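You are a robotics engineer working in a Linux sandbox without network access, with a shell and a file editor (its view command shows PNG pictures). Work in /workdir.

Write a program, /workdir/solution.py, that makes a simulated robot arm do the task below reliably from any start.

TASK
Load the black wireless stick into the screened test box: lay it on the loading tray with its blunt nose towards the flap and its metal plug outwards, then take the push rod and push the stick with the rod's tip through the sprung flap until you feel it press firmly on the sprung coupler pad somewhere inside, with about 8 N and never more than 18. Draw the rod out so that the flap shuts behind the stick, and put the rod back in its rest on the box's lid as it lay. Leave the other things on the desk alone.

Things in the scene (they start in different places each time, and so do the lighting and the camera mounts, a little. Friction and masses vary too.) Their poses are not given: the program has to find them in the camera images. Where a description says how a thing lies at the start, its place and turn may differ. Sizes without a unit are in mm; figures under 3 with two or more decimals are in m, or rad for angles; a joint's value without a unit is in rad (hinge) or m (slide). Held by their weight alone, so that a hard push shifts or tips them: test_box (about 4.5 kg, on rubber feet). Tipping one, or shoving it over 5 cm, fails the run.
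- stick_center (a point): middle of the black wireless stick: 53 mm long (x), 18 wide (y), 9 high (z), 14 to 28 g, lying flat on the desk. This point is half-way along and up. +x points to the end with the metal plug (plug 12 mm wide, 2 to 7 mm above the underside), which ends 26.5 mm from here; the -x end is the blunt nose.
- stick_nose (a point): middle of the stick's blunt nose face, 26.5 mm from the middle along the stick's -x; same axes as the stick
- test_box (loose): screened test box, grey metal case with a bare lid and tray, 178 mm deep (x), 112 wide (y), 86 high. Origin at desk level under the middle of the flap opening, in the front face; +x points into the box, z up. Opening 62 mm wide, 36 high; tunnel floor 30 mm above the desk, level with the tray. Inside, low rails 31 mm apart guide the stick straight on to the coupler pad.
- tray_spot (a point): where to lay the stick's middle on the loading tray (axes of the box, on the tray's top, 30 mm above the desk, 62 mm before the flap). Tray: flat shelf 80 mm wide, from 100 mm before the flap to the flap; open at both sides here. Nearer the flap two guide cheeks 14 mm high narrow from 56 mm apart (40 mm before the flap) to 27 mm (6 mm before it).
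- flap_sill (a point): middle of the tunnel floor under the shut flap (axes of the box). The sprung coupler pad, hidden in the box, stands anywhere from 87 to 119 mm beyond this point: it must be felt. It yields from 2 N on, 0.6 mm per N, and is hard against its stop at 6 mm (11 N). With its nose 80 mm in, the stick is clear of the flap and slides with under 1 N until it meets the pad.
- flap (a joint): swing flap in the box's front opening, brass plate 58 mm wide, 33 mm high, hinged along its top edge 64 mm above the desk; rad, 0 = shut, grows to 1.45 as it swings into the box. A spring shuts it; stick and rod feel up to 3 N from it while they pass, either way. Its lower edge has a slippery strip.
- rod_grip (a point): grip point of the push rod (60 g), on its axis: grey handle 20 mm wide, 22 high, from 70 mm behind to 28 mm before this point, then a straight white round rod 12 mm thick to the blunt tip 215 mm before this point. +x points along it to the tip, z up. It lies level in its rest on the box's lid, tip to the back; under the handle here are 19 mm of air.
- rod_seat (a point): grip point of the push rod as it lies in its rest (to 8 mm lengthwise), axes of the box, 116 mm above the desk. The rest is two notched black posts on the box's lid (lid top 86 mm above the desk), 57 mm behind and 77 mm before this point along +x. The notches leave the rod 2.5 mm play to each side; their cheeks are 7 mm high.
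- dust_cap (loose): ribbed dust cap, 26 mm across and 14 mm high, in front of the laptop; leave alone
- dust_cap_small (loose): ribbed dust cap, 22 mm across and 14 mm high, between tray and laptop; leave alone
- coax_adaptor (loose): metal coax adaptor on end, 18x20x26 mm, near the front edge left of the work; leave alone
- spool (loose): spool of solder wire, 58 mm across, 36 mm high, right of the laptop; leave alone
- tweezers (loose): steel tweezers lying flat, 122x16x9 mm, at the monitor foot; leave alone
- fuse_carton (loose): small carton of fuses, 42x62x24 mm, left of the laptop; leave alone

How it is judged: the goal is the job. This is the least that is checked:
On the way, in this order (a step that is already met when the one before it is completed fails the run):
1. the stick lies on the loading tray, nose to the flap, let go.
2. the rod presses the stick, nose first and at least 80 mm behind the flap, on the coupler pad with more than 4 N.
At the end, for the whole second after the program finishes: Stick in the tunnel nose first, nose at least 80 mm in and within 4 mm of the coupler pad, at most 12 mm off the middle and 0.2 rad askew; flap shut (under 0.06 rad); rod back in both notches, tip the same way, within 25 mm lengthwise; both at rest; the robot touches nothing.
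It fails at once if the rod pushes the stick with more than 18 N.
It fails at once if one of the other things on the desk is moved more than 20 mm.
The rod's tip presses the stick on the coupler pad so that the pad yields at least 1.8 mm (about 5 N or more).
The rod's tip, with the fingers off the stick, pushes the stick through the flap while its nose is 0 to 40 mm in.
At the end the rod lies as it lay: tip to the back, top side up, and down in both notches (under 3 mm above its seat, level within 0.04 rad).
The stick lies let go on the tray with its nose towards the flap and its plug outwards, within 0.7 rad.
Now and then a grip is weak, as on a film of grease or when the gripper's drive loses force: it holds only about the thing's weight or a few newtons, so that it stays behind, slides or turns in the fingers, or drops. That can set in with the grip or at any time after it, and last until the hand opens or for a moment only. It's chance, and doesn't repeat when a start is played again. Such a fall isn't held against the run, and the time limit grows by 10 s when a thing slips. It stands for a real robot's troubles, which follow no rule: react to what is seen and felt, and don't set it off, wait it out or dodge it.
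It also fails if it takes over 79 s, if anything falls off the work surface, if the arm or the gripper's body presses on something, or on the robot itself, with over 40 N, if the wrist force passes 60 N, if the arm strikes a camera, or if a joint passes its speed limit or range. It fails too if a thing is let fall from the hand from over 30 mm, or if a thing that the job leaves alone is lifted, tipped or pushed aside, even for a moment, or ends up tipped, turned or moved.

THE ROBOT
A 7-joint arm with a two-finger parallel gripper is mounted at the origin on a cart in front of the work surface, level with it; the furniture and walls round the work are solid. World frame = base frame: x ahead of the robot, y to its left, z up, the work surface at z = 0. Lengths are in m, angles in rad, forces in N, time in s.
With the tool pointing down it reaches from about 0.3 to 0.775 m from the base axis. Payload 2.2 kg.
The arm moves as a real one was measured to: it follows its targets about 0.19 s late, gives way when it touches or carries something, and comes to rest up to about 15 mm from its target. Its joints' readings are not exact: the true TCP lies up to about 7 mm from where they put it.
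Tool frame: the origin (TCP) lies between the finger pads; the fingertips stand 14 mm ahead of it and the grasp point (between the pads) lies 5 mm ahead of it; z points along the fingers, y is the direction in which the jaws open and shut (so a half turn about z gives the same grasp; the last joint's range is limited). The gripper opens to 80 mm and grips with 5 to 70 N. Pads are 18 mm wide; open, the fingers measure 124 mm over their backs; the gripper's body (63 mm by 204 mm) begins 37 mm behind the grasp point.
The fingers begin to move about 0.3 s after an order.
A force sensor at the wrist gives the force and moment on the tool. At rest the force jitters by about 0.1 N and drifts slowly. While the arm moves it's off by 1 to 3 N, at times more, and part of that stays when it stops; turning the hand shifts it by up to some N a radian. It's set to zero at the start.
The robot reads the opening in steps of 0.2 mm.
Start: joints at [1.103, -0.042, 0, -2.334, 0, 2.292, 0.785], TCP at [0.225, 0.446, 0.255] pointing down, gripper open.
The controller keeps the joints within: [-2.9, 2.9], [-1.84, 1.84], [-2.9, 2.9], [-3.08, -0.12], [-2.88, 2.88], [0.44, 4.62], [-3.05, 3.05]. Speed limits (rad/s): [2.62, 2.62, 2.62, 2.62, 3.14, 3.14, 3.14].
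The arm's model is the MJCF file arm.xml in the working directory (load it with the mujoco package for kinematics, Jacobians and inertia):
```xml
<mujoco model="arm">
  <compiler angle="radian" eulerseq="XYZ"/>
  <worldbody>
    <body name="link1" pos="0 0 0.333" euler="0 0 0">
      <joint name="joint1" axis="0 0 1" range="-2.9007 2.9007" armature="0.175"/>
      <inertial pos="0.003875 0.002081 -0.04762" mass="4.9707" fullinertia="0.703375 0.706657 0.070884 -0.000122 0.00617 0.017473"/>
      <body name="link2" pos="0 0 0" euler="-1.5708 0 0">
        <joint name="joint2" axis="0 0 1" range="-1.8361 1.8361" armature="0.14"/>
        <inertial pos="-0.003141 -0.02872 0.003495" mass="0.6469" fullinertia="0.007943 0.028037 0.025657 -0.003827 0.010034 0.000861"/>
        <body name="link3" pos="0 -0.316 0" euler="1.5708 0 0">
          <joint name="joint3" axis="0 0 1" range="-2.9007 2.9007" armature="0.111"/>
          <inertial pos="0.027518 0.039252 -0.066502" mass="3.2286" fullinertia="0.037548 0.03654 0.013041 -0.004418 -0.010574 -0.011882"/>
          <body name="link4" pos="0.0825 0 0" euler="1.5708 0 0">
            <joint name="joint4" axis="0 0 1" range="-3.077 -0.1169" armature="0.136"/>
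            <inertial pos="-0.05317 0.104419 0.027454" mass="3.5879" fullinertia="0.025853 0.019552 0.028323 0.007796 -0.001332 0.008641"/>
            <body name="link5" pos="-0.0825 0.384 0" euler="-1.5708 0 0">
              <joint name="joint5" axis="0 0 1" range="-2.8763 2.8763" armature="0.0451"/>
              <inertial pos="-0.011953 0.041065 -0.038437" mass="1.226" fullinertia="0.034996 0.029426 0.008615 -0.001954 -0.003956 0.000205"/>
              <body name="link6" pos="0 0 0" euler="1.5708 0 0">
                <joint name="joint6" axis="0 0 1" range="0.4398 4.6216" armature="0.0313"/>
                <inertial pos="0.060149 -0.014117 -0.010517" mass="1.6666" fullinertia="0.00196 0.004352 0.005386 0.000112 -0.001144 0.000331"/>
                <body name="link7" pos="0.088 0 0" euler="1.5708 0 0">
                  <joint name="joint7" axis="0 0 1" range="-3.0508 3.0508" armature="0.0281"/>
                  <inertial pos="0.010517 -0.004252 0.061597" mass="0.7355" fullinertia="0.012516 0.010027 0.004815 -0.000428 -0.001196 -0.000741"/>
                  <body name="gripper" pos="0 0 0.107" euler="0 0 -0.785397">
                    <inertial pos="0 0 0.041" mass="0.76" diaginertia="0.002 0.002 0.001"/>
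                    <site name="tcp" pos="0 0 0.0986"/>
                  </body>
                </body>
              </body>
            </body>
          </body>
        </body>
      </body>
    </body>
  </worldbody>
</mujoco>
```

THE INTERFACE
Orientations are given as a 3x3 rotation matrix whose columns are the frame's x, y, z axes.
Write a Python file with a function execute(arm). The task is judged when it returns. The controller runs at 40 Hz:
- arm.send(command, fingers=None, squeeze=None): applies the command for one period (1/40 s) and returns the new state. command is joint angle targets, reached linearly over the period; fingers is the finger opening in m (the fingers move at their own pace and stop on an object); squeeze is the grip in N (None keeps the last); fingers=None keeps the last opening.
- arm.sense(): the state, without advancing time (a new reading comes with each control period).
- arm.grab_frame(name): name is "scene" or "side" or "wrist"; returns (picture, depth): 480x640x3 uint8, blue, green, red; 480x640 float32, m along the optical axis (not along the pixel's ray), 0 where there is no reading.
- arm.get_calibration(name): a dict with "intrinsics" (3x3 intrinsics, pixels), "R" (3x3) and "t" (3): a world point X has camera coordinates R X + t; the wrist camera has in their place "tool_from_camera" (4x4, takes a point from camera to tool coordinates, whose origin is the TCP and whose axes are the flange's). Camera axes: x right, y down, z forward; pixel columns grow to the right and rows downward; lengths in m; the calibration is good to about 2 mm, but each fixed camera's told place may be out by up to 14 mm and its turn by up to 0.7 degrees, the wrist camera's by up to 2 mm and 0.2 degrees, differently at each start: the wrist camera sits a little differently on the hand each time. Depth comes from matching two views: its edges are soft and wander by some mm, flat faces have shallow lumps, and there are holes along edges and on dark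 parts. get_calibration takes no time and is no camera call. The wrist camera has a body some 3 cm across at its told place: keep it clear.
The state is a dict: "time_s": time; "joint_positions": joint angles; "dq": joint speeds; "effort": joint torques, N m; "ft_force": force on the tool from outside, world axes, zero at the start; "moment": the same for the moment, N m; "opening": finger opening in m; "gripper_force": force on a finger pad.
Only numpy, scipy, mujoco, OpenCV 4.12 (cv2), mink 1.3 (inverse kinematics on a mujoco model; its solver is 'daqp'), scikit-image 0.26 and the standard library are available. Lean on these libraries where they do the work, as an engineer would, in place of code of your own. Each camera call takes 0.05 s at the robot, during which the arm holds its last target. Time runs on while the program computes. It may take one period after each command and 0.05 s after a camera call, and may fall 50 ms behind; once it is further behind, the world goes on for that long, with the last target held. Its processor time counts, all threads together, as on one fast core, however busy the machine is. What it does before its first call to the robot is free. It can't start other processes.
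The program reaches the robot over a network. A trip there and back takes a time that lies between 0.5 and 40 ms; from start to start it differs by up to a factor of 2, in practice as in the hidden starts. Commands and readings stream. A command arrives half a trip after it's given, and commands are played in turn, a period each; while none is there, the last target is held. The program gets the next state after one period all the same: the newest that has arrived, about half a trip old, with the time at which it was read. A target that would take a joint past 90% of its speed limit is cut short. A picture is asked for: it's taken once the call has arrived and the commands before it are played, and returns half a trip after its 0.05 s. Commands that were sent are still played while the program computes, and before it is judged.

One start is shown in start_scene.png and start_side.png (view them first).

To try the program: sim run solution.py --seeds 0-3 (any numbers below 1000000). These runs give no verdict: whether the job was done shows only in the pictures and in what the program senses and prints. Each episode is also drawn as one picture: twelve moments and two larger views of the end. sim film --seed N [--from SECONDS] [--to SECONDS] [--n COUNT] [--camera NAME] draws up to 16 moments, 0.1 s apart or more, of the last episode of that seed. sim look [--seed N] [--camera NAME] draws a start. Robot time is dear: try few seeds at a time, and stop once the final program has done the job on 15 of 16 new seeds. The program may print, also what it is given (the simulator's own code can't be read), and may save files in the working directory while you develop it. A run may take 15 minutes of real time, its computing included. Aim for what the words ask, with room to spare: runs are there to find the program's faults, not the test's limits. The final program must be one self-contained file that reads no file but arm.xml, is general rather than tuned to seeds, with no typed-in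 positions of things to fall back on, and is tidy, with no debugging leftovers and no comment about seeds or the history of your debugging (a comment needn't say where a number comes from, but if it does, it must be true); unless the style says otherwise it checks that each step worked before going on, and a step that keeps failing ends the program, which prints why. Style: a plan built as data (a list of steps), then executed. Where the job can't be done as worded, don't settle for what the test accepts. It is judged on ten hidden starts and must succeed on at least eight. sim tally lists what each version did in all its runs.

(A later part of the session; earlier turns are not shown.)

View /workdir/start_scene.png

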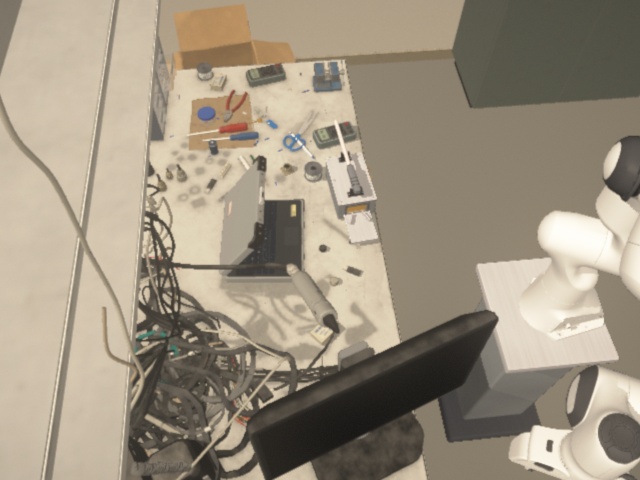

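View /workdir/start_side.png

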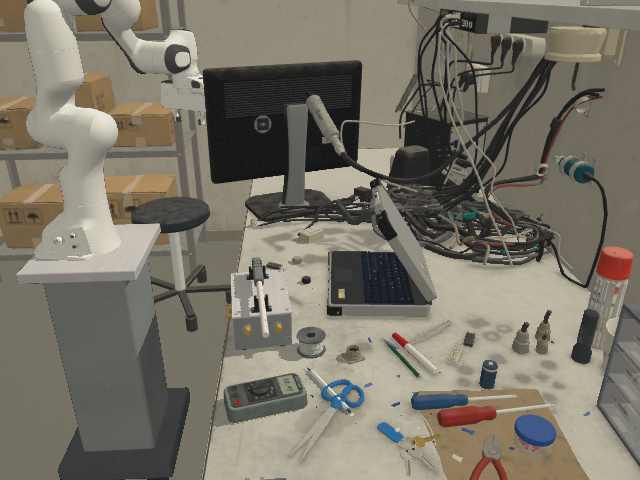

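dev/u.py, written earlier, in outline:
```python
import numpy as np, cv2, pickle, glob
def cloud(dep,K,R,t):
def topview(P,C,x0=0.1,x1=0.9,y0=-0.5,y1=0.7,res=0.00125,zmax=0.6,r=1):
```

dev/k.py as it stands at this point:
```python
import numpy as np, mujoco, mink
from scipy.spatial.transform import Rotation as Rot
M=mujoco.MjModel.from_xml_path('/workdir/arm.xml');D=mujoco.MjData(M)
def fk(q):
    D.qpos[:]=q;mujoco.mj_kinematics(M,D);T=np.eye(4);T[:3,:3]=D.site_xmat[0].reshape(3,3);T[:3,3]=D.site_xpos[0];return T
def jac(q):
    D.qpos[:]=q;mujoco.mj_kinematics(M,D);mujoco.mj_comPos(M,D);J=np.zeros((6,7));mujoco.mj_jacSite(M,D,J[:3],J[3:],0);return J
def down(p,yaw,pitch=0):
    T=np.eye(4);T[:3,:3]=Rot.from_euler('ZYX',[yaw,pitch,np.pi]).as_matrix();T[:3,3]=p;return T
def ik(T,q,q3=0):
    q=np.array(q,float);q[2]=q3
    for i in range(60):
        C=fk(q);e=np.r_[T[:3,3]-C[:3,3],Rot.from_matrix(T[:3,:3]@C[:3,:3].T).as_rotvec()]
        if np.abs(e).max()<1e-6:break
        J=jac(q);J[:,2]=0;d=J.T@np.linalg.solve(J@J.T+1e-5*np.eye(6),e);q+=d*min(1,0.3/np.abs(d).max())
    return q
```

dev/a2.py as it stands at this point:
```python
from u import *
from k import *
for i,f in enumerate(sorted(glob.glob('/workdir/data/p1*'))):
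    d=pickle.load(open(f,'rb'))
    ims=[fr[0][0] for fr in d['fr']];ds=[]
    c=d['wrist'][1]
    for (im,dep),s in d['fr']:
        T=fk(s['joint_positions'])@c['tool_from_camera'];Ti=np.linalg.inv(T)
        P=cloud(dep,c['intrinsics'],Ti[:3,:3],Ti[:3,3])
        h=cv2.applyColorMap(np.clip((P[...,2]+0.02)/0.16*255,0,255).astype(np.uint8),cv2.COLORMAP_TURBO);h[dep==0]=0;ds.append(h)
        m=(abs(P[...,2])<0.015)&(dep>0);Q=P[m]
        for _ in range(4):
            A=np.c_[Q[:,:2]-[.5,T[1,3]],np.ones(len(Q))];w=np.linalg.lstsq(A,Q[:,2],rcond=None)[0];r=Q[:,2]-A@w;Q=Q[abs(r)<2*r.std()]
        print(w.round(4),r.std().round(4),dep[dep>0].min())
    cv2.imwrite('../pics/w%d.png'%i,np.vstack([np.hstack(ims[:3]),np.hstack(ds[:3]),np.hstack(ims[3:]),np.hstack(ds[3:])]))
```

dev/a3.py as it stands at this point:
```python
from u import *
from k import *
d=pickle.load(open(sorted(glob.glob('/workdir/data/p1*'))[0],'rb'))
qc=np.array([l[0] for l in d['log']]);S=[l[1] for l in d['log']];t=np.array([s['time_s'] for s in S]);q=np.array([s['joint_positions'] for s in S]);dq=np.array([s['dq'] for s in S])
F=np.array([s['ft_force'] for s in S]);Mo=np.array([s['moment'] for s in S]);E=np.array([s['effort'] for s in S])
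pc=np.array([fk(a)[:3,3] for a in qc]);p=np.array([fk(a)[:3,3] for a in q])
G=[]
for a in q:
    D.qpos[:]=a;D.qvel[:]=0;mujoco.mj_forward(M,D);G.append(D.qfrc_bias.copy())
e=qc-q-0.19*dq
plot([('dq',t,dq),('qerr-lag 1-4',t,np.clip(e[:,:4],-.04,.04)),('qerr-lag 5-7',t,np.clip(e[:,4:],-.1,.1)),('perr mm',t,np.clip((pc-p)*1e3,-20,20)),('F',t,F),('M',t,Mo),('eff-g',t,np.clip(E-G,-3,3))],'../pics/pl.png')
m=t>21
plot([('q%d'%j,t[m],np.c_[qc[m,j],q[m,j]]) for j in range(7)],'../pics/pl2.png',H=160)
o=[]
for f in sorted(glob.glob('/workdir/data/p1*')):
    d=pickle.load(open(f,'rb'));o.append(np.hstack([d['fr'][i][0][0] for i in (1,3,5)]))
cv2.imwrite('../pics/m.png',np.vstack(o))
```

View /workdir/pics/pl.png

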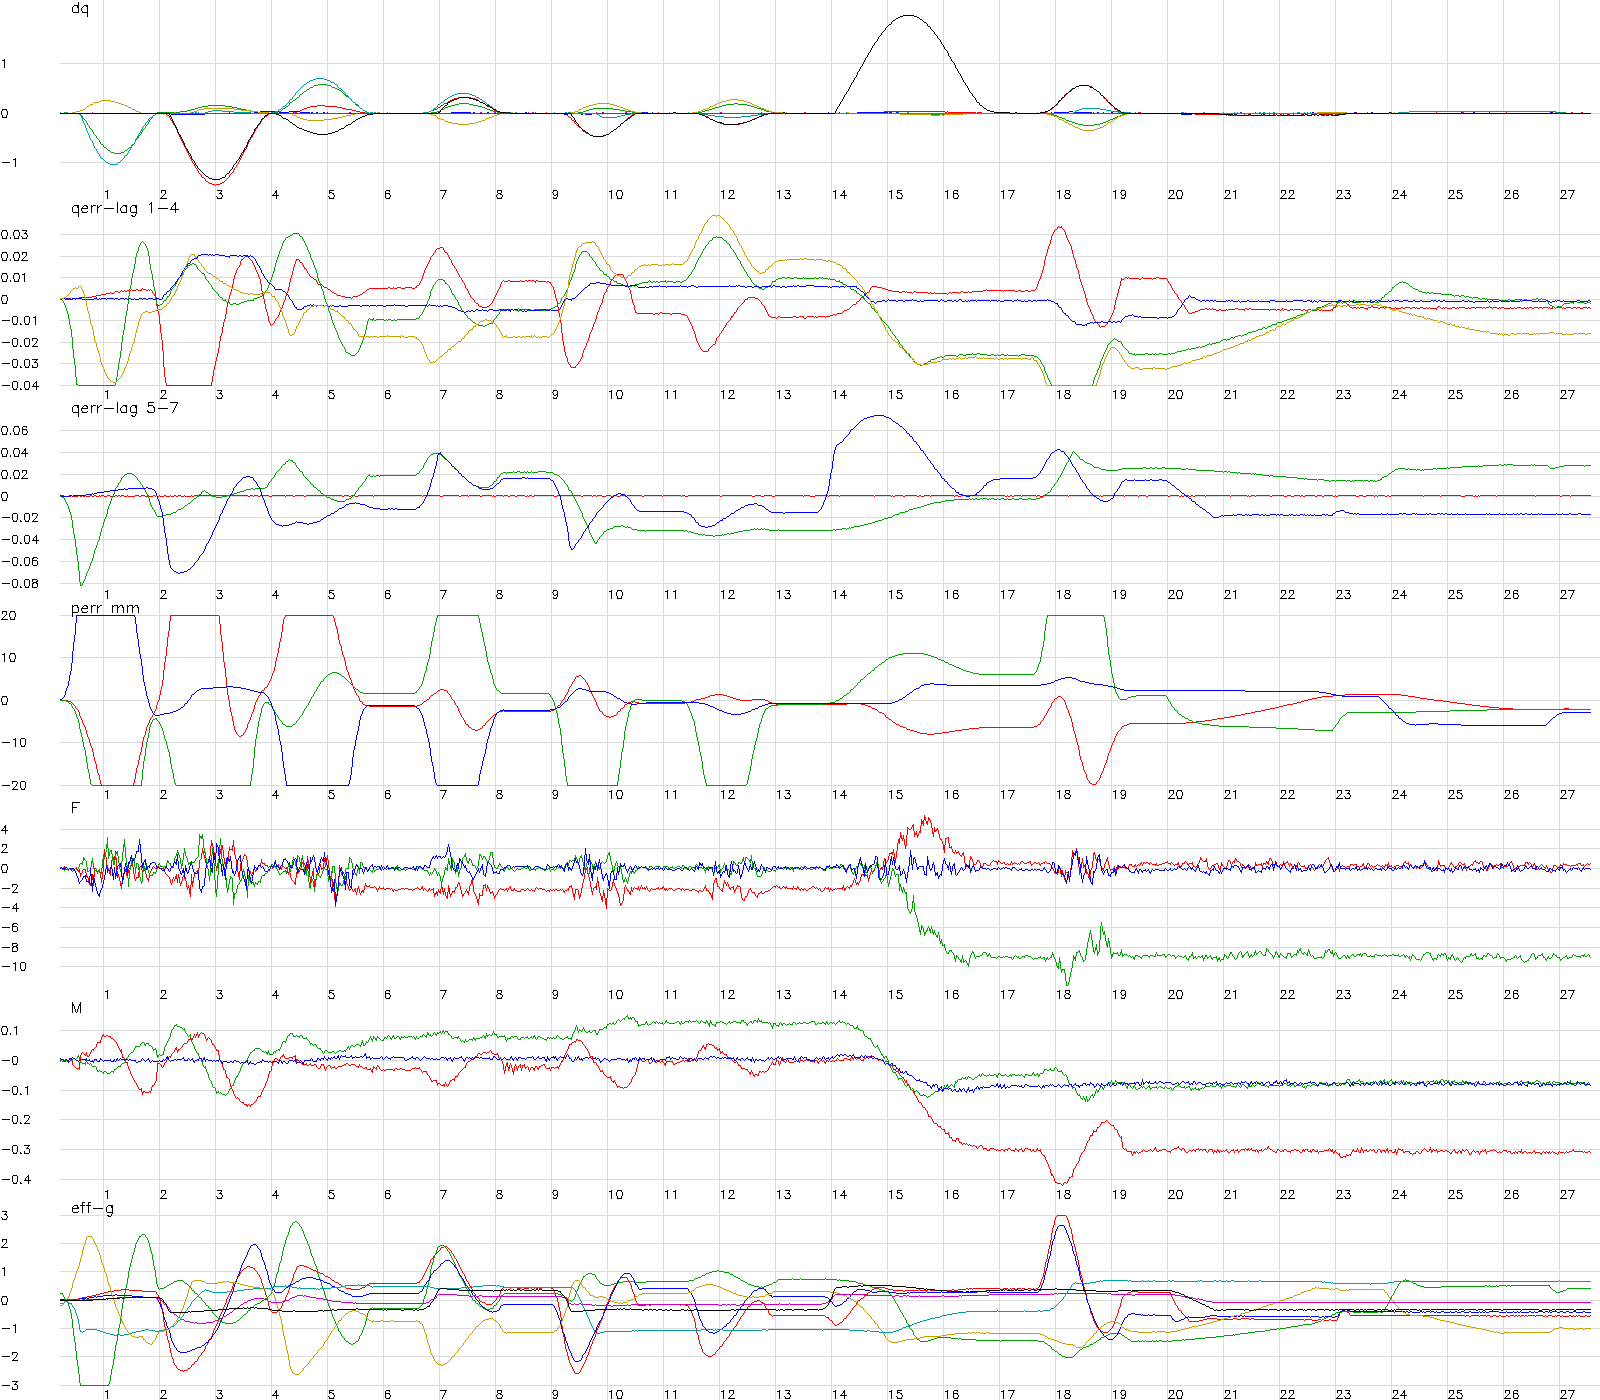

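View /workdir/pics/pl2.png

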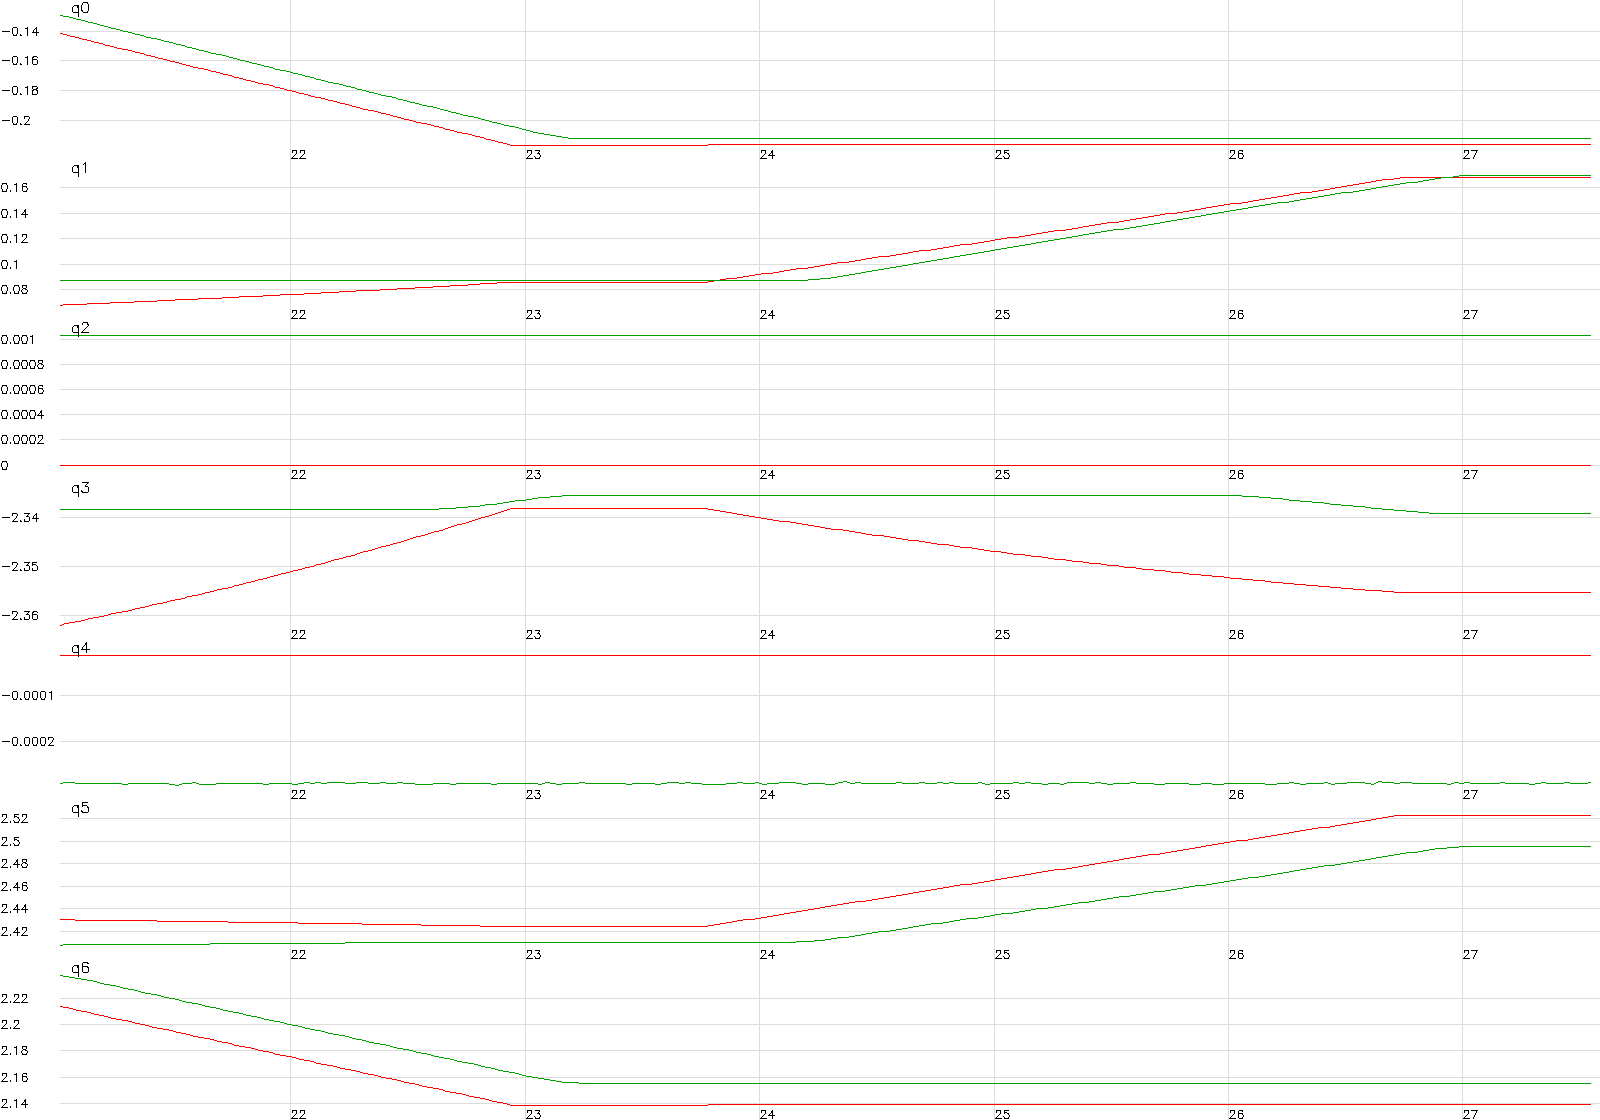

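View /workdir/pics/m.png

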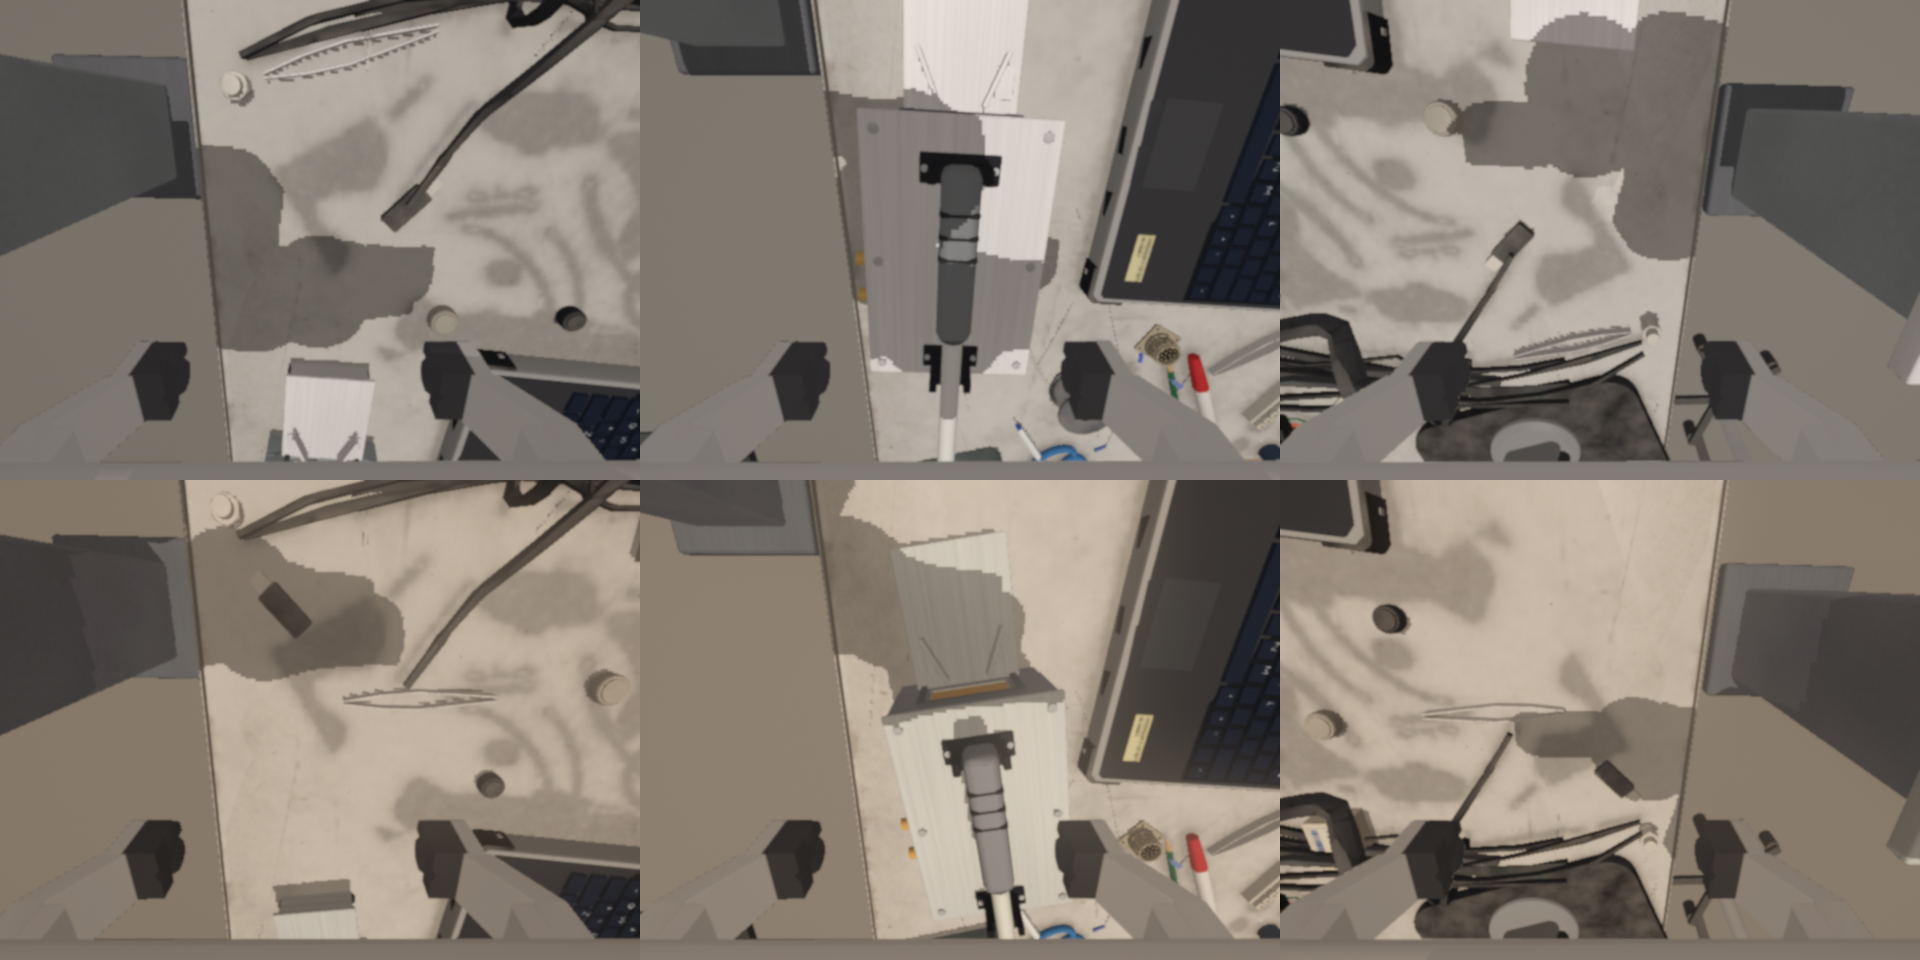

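```bash
cd /workdir/dev; cat > a4.py <<'E'
from u import *
from k import *
np.set_printoptions(suppress=True,precision=3,linewidth=150)
for f in sorted(glob.glob('/workdir/data/p1*')):
  d=pickle.load(open(f,'rb'))
  qc=np.array([l[0] for l in d['log']]);S=[l[1] for l in d['log']];t=np.array([s['time_s'] for s in S]);q=np.array([s['joint_positions'] for s in S]);dq=np.array([s['dq'] for s in S]);E=np.array([s['effort'] for s in S])
  G=[];Js=[];ID=[]
  v=np.gradient(q,t,axis=0);a=np.gradient(v,t,axis=0)
  for i in range(len(t)):
    D.qpos[:]=q[i];D.qvel[:]=v[i];mujoco.mj_forward(M,D);G.append(D.qfrc_bias.copy());Mm=np.zeros((7,7));mujoco.mj_fullM(M,Mm,D.qM) if hasattr(D,'qM') else mujoco.mj_fullM(M,D,Mm);ID.append(Mm@a[i]);Js.append(jac(q[i]))
  G=np.array(G);Js=np.array(Js);ID=np.array(ID);best=None
  for dl in np.arange(0,4,0.1):
    qq=np.array([np.interp(np.arange(len(t))-dl,np.arange(len(t)),qc[:,j]) for j in range(7)]).T;e=qq-q
    cols=[]
    for x in (e,-v):
        for sl in (slice(0,3),slice(3,6)): cols.append(np.einsum('nij,nik,nk->nj',Js[:,sl],Js[:,sl],x))
        for j in range(7):
            c=np.zeros_like(x);c[:,j]=x[:,j];cols.append(c)
    A=np.array([c.ravel() for c in cols]).T;b=(E-G).ravel();w=np.linalg.lstsq(A,b,rcond=None)[0];r=(b-A@w).std()
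    if best is None or r<best[0]:best=(r,dl,w)
  print(best[:2]);print(best[2].reshape(2,-1))
  R=E-G-ID
  for j in range(7):
    print(j,[ (R[m,j].mean().round(2),R[m,j].std().round(2)) if m.sum()>3 else None for m in ((v[:,j]<-0.3),(v[:,j]<-0.004)&(v[:,j]>-0.1),(v[:,j]>0.004)&(v[:,j]<0.1),v[:,j]>0.3)])
  print(np.diff(t)[:20])
plot([('fr%d'%j,t,np.c_[R[:,j],np.clip(v[:,j]*10,-1,1)]) for j in range(7)],'../pics/pl2.png',H=160)
E
python a4.py | sed 's/np.float64//g'
```

View /workdir/pics/pl2.png

```text
Traceback (most recent call last):
  File "/workdir/dev/a4.py", line 10, in <module>
    D.qpos[:]=q[i];D.qvel[:]=v[i];mujoco.mj_forward(M,D);G.append(D.qfrc_bias.copy());Mm=np.zeros((7,7));mujoco.mj_fullM(M,Mm,D.qM) if hasattr(D,'qM') else mujoco.mj_fullM(M,D,Mm);ID.append(Mm@a[i]);Js.append(jac(q[i]))
                                                                                                         ~~~~~~~~~~~~~~~^^^^^^^^^^^
TypeError: mj_fullM(): incompatible function arguments. The following argument types are supported:
    1. (m: mujoco._structs.MjModel, d: mujoco._structs.MjData, dst: typing.Annotated[numpy.typing.NDArray[numpy.float64], "[m, n]", "flags.writeable", "flags.c_contiguous"]) -> None

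Invoked with: <mujoco._structs.MjModel object at 0x7efd84c59530>, array([[0., 0., 0., 0., 0., 0., 0.],
       [0., 0., 0., 0., 0., 0., 0.],
       [0., 0., 0., 0., 0., 0., 0.],
       [0., 0., 0., 0., 0., 0., 0.],
       [0., 0., 0., 0., 0., 0., 0.],
       [0., 0., 0., 0., 0., 0., 0.],
       [0., 0., 0., 0., 0., 0., 0.]]), array([ 1.419,  1.903, -0.021,  1.287, -0.02 ,  1.16 ,  1.179, -0.013, -0.844, -0.012,  0.073,  0.022, -0.028, -0.012, -0.026,  0.088, -0.   ,
        0.174,  0.002, -0.133,  0.002,  0.034, -0.002,  0.004, -0.002, -0.01 ,  0.001, -0.01 ])
```

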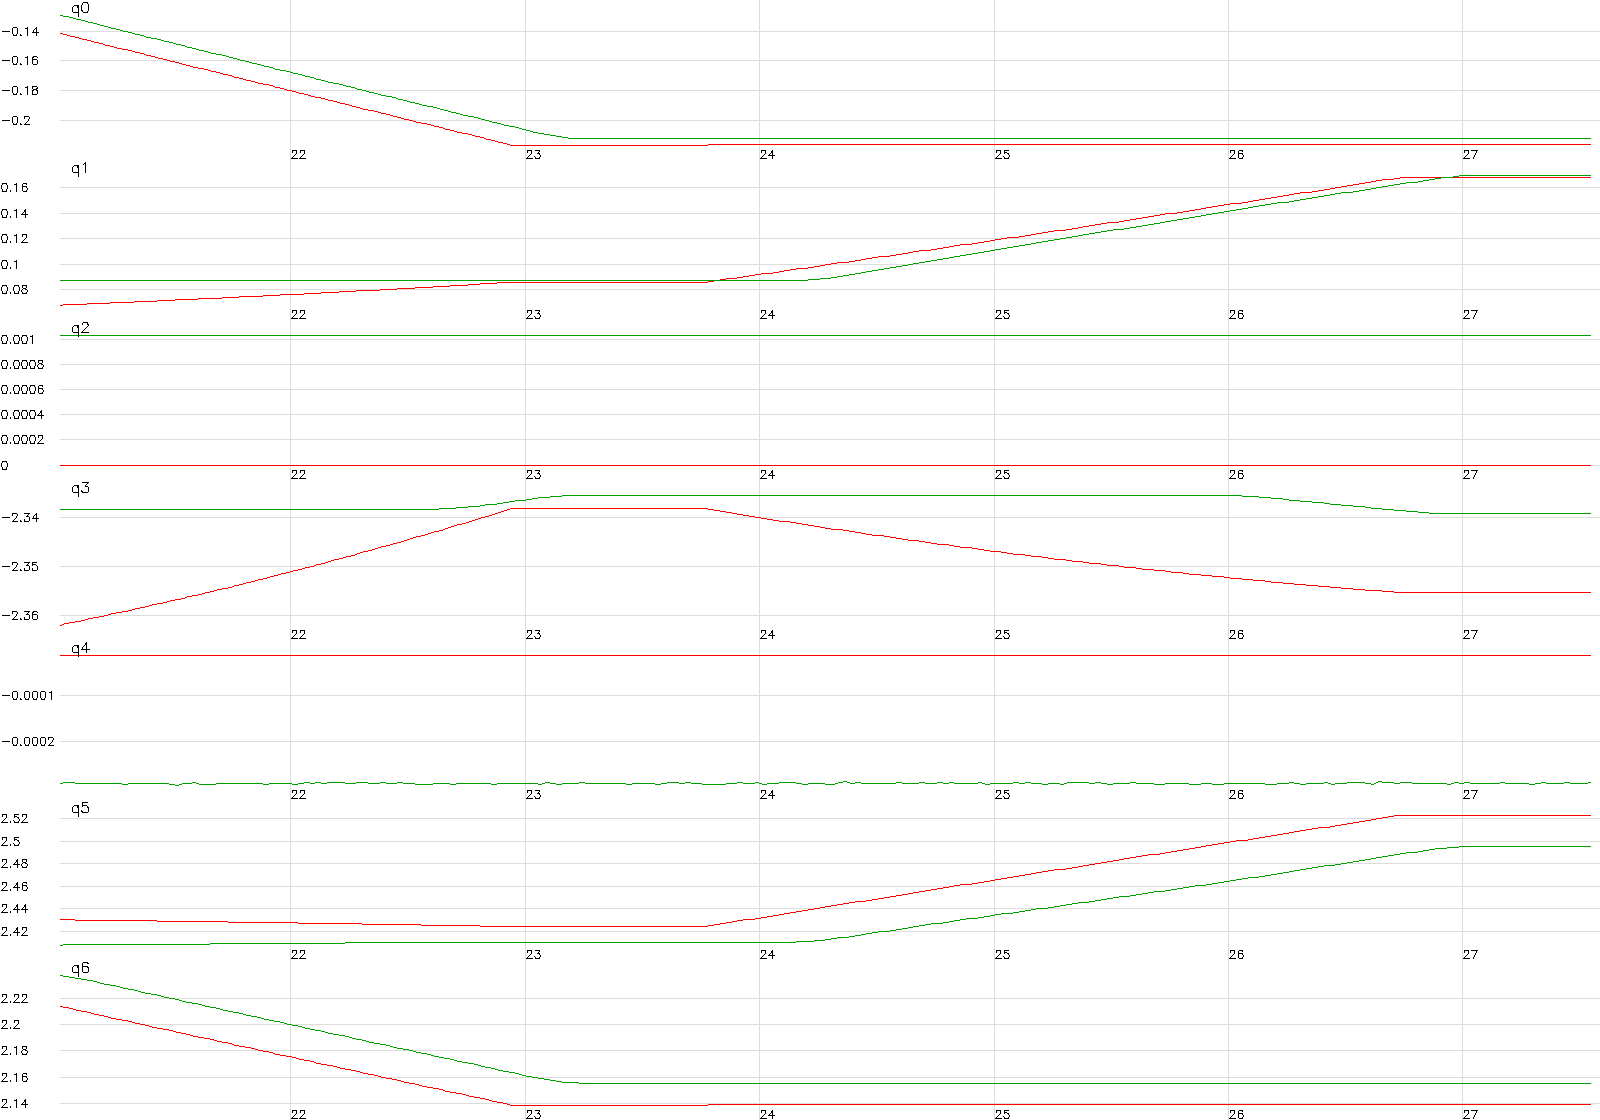

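```bash
cd /workdir/dev; sed -i "s/mujoco.mj_fullM(M,Mm,D.qM) if hasattr(D,'qM') else //" a4.py; python a4.py | sed 's/np.float64//g'
```

View /workdir/pics/pl2.png

```text
((0.13329212316679415), (2.6))
[[316.623   7.968  39.365  43.189  60.93   19.529  31.431  27.708  14.113]
 [ 31.091   1.163   6.497   8.984   0.862   4.094 525.234   3.123   1.986]]
0 [((-0.8), (0.09)), ((-0.72), (0.1)), ((0.52), (0.19)), ((0.9), (0.04))]
1 [((-1.39), (0.15)), ((-1.38), (0.15)), ((0.51), (0.17)), ((0.57), (0.07))]
2 [None, ((-0.59), (0.16)), ((0.5), (0.21)), None]
3 [((-1.2), (0.01)), ((-1.26), (0.09)), ((0.36), (0.08)), None]
4 [None, None, None, None]
5 [((-1.12), (0.0)), ((-1.07), (0.02)), ((0.59), (0.1)), ((0.45), (0.01))]
6 [((-0.36), (0.02)), ((-0.35), (0.01)), ((0.35), (0.01)), ((0.39), (0.05))]
[0.025 0.025 0.025 0.025 0.025 0.025 0.025 0.025 0.025 0.025 0.025 0.025 0.025 0.025 0.025 0.025 0.025 0.025 0.025 0.025]
((0.13311140240248384), (2.3000000000000003))
[[317.143   7.935  39.556  43.236  60.947  19.483  31.36   27.761  14.184]
 [ 30.902   1.151   6.493   8.959   0.861   4.073 520.402   3.107   1.985]]
0 [((-0.8), (0.09)), ((-0.72), (0.1)), ((0.52), (0.19)), ((0.9), (0.04))]
1 [((-1.39), (0.15)), ((-1.38), (0.16)), ((0.51), (0.17)), ((0.57), (0.08))]
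2 [None, ((-0.59), (0.16)), ((0.5), (0.21)), None]
3 [((-1.2), (0.01)), ((-1.26), (0.09)), ((0.36), (0.08)), None]
4 [None, None, None, None]
5 [((-1.12), (0.0)), ((-1.07), (0.02)), ((0.59), (0.1)), ((0.45), (0.01))]
6 [((-0.36), (0.02)), ((-0.35), (0.01)), ((0.35), (0.01)), ((0.39), (0.05))]
[0.025 0.025 0.025 0.025 0.025 0.025 0.025 0.025 0.025 0.025 0.025 0.025 0.025 0.025 0.025 0.025 0.025 0.025 0.025 0.025]
```

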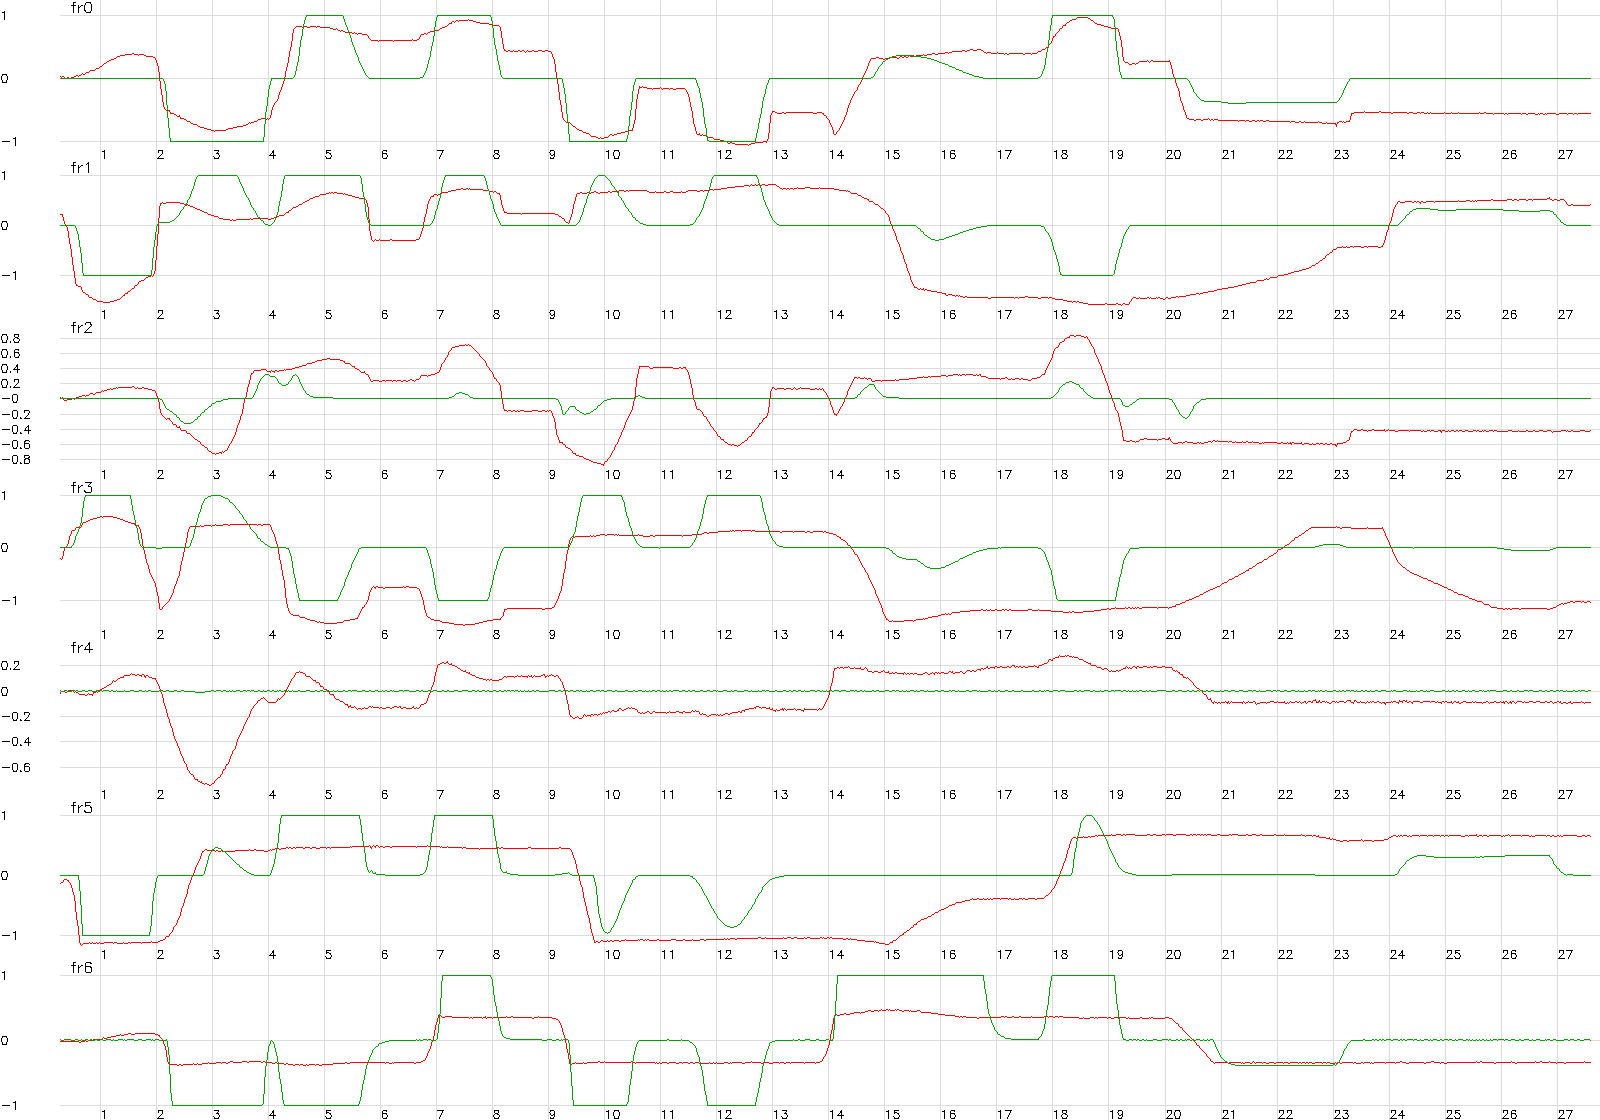

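```bash
cd /workdir/dev; cat > a5.py <<'E'
from u import *
from k import *
from scipy.signal import lfilter
np.set_printoptions(suppress=True,precision=3,linewidth=150)
for f in sorted(glob.glob('/workdir/data/p1*')):
  d=pickle.load(open(f,'rb'))
  qc=np.array([l[0] for l in d['log']]);S=[l[1] for l in d['log']];t=np.array([s['time_s'] for s in S]);q=np.array([s['joint_positions'] for s in S]);dq=np.array([s['dq'] for s in S]);E=np.array([s['effort'] for s in S])
  G=[];Js=[];Z=[]
  v=np.gradient(q,t,axis=0)
  for i in range(len(t)):
    D.qpos[:]=q[i];D.qvel[:]=v[i];mujoco.mj_forward(M,D);G.append(D.qfrc_bias.copy());Js.append(jac(q[i]));Z.append(fk(q[i])[:3,2])
  G=np.array(G);J0=np.array(Js);Z=np.array(Z)
  for off in (0,0.05,0.0986,0.15,0.2056):
   Js=J0.copy();Js[:,:3]+=np.cross(J0[:,3:],-off*Z[:,:,None],axis=1);best=None
   for dl in np.arange(0,4,0.1):
    qq=np.array([np.interp(np.arange(len(t))-dl,np.arange(len(t)),qc[:,j]) for j in range(7)]).T;e=qq-q
    cols=[]
    for x in (e,-v):
        for sl in (slice(0,3),slice(3,6)): cols.append(np.einsum('nij,nik,nk->nj',Js[:,sl],Js[:,sl],x))
        for j in range(7):
            c=np.zeros_like(x);c[:,j]=x[:,j];cols.append(c)
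    for j in range(7):
            c=np.zeros_like(x);c[:,j]=1;cols.append(c)
    A=np.array([c.ravel() for c in cols]).T;b=(E-G).ravel();w=np.linalg.lstsq(A,b,rcond=None)[0];r=(b-A@w).std()
    if best is None or r<best[0]:best=(r,dl,w)
   print(off,best[:2]);print(best[2][:18].reshape(2,-1),best[2][18:])
E
python a5.py | sed 's/np.float64//g'
```

```text
0 ((0.13113246459567454), (2.6))
[[ 317.521    7.836   39.272   44.369   61.353   19.632 -312.346   27.508   13.575]
 [  31.123    1.133    6.495    9.227    1.204    4.153  490.028    3.101    1.901]] [ 0.006  0.042  0.018  0.006  0.097  0.043 -0.027]
0.05 ((0.09728809129573836), (2.8000000000000003))
[[ 351.942   10.99    38.287   38.406   60.763   21.351 -192.49    26.847   11.959]
 [  33.57     1.556    6.135    8.602    5.086    4.824  273.836    2.688    1.619]] [ 0.005  0.037  0.022  0.023  0.06   0.02  -0.023]
0.0986 ((0.08219728585586956), (3.0))
[[377.066  13.554  38.873  32.021  58.443  23.715 -64.914  25.387  10.602]
 [ 34.93    1.864   5.959   7.884   6.84    5.423  31.627   2.149   1.384]] [ 0.006  0.037  0.023  0.03   0.021 -0.011 -0.02 ]
0.15 ((0.09842570711965315), (3.0))
[[ 374.491   14.807   39.688   25.879   55.017   26.936   56.98    23.124    9.786]
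 [  34.901    2.046    5.966    7.188    6.98     5.998 -229.405    1.605    1.272]] [ 0.003  0.045  0.018  0.018 -0.019 -0.053 -0.018]
0.2056 ((0.13684116369996224), (2.9000000000000004))
[[ 349.147   14.35    41.561   21.115   50.983   30.5    178.922   20.418    9.96 ]
 [  33.317    2.023    6.196    6.537    4.896    6.43  -494.77     1.061    1.314]] [ 0.002  0.06   0.01  -0.009 -0.061 -0.097 -0.019]
0 ((0.13092884202765137), (2.3000000000000003))
[[ 318.14     7.801   39.456   44.414   61.363   19.585 -314.674   27.558   13.641]
 [  30.948    1.121    6.49     9.202    1.21     4.133  485.35     3.085    1.9  ]] [ 0.007  0.042  0.018  0.006  0.097  0.043 -0.027]
0.05 ((0.0971006839238145), (2.5))
[[ 352.13    10.966   38.377   38.433   60.775   21.32  -195.017   26.878   11.987]
 [  33.298    1.543    6.116    8.576    5.119    4.803  270.727    2.669    1.612]] [ 0.006  0.037  0.022  0.023  0.061  0.02  -0.023]
0.0986 ((0.08198765137418597), (2.7))
[[376.604  13.525  38.872  32.06   58.481  23.697 -67.117  25.408  10.61 ]
 [ 34.543   1.848   5.926   7.862   6.916   5.398  29.935   2.128   1.376]] [ 0.006  0.037  0.023  0.03   0.021 -0.011 -0.02 ]
0.15 ((0.0982038047005263), (2.7))
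[[ 374.06    14.782   39.687   25.919   55.061   26.917   56.187   23.144    9.791]
 [  34.521    2.03     5.932    7.172    7.06     5.97  -230.235    1.586    1.264]] [ 0.004  0.045  0.018  0.017 -0.019 -0.052 -0.019]
0.2056 ((0.1366091699025163), (2.6))
[[ 349.095   14.338   41.604   21.129   50.999   30.478  179.5     20.431    9.966]
 [  33.01     2.009    6.167    6.523    4.955    6.4   -494.662    1.043    1.306]] [ 0.002  0.06   0.01  -0.009 -0.062 -0.096 -0.019]
```

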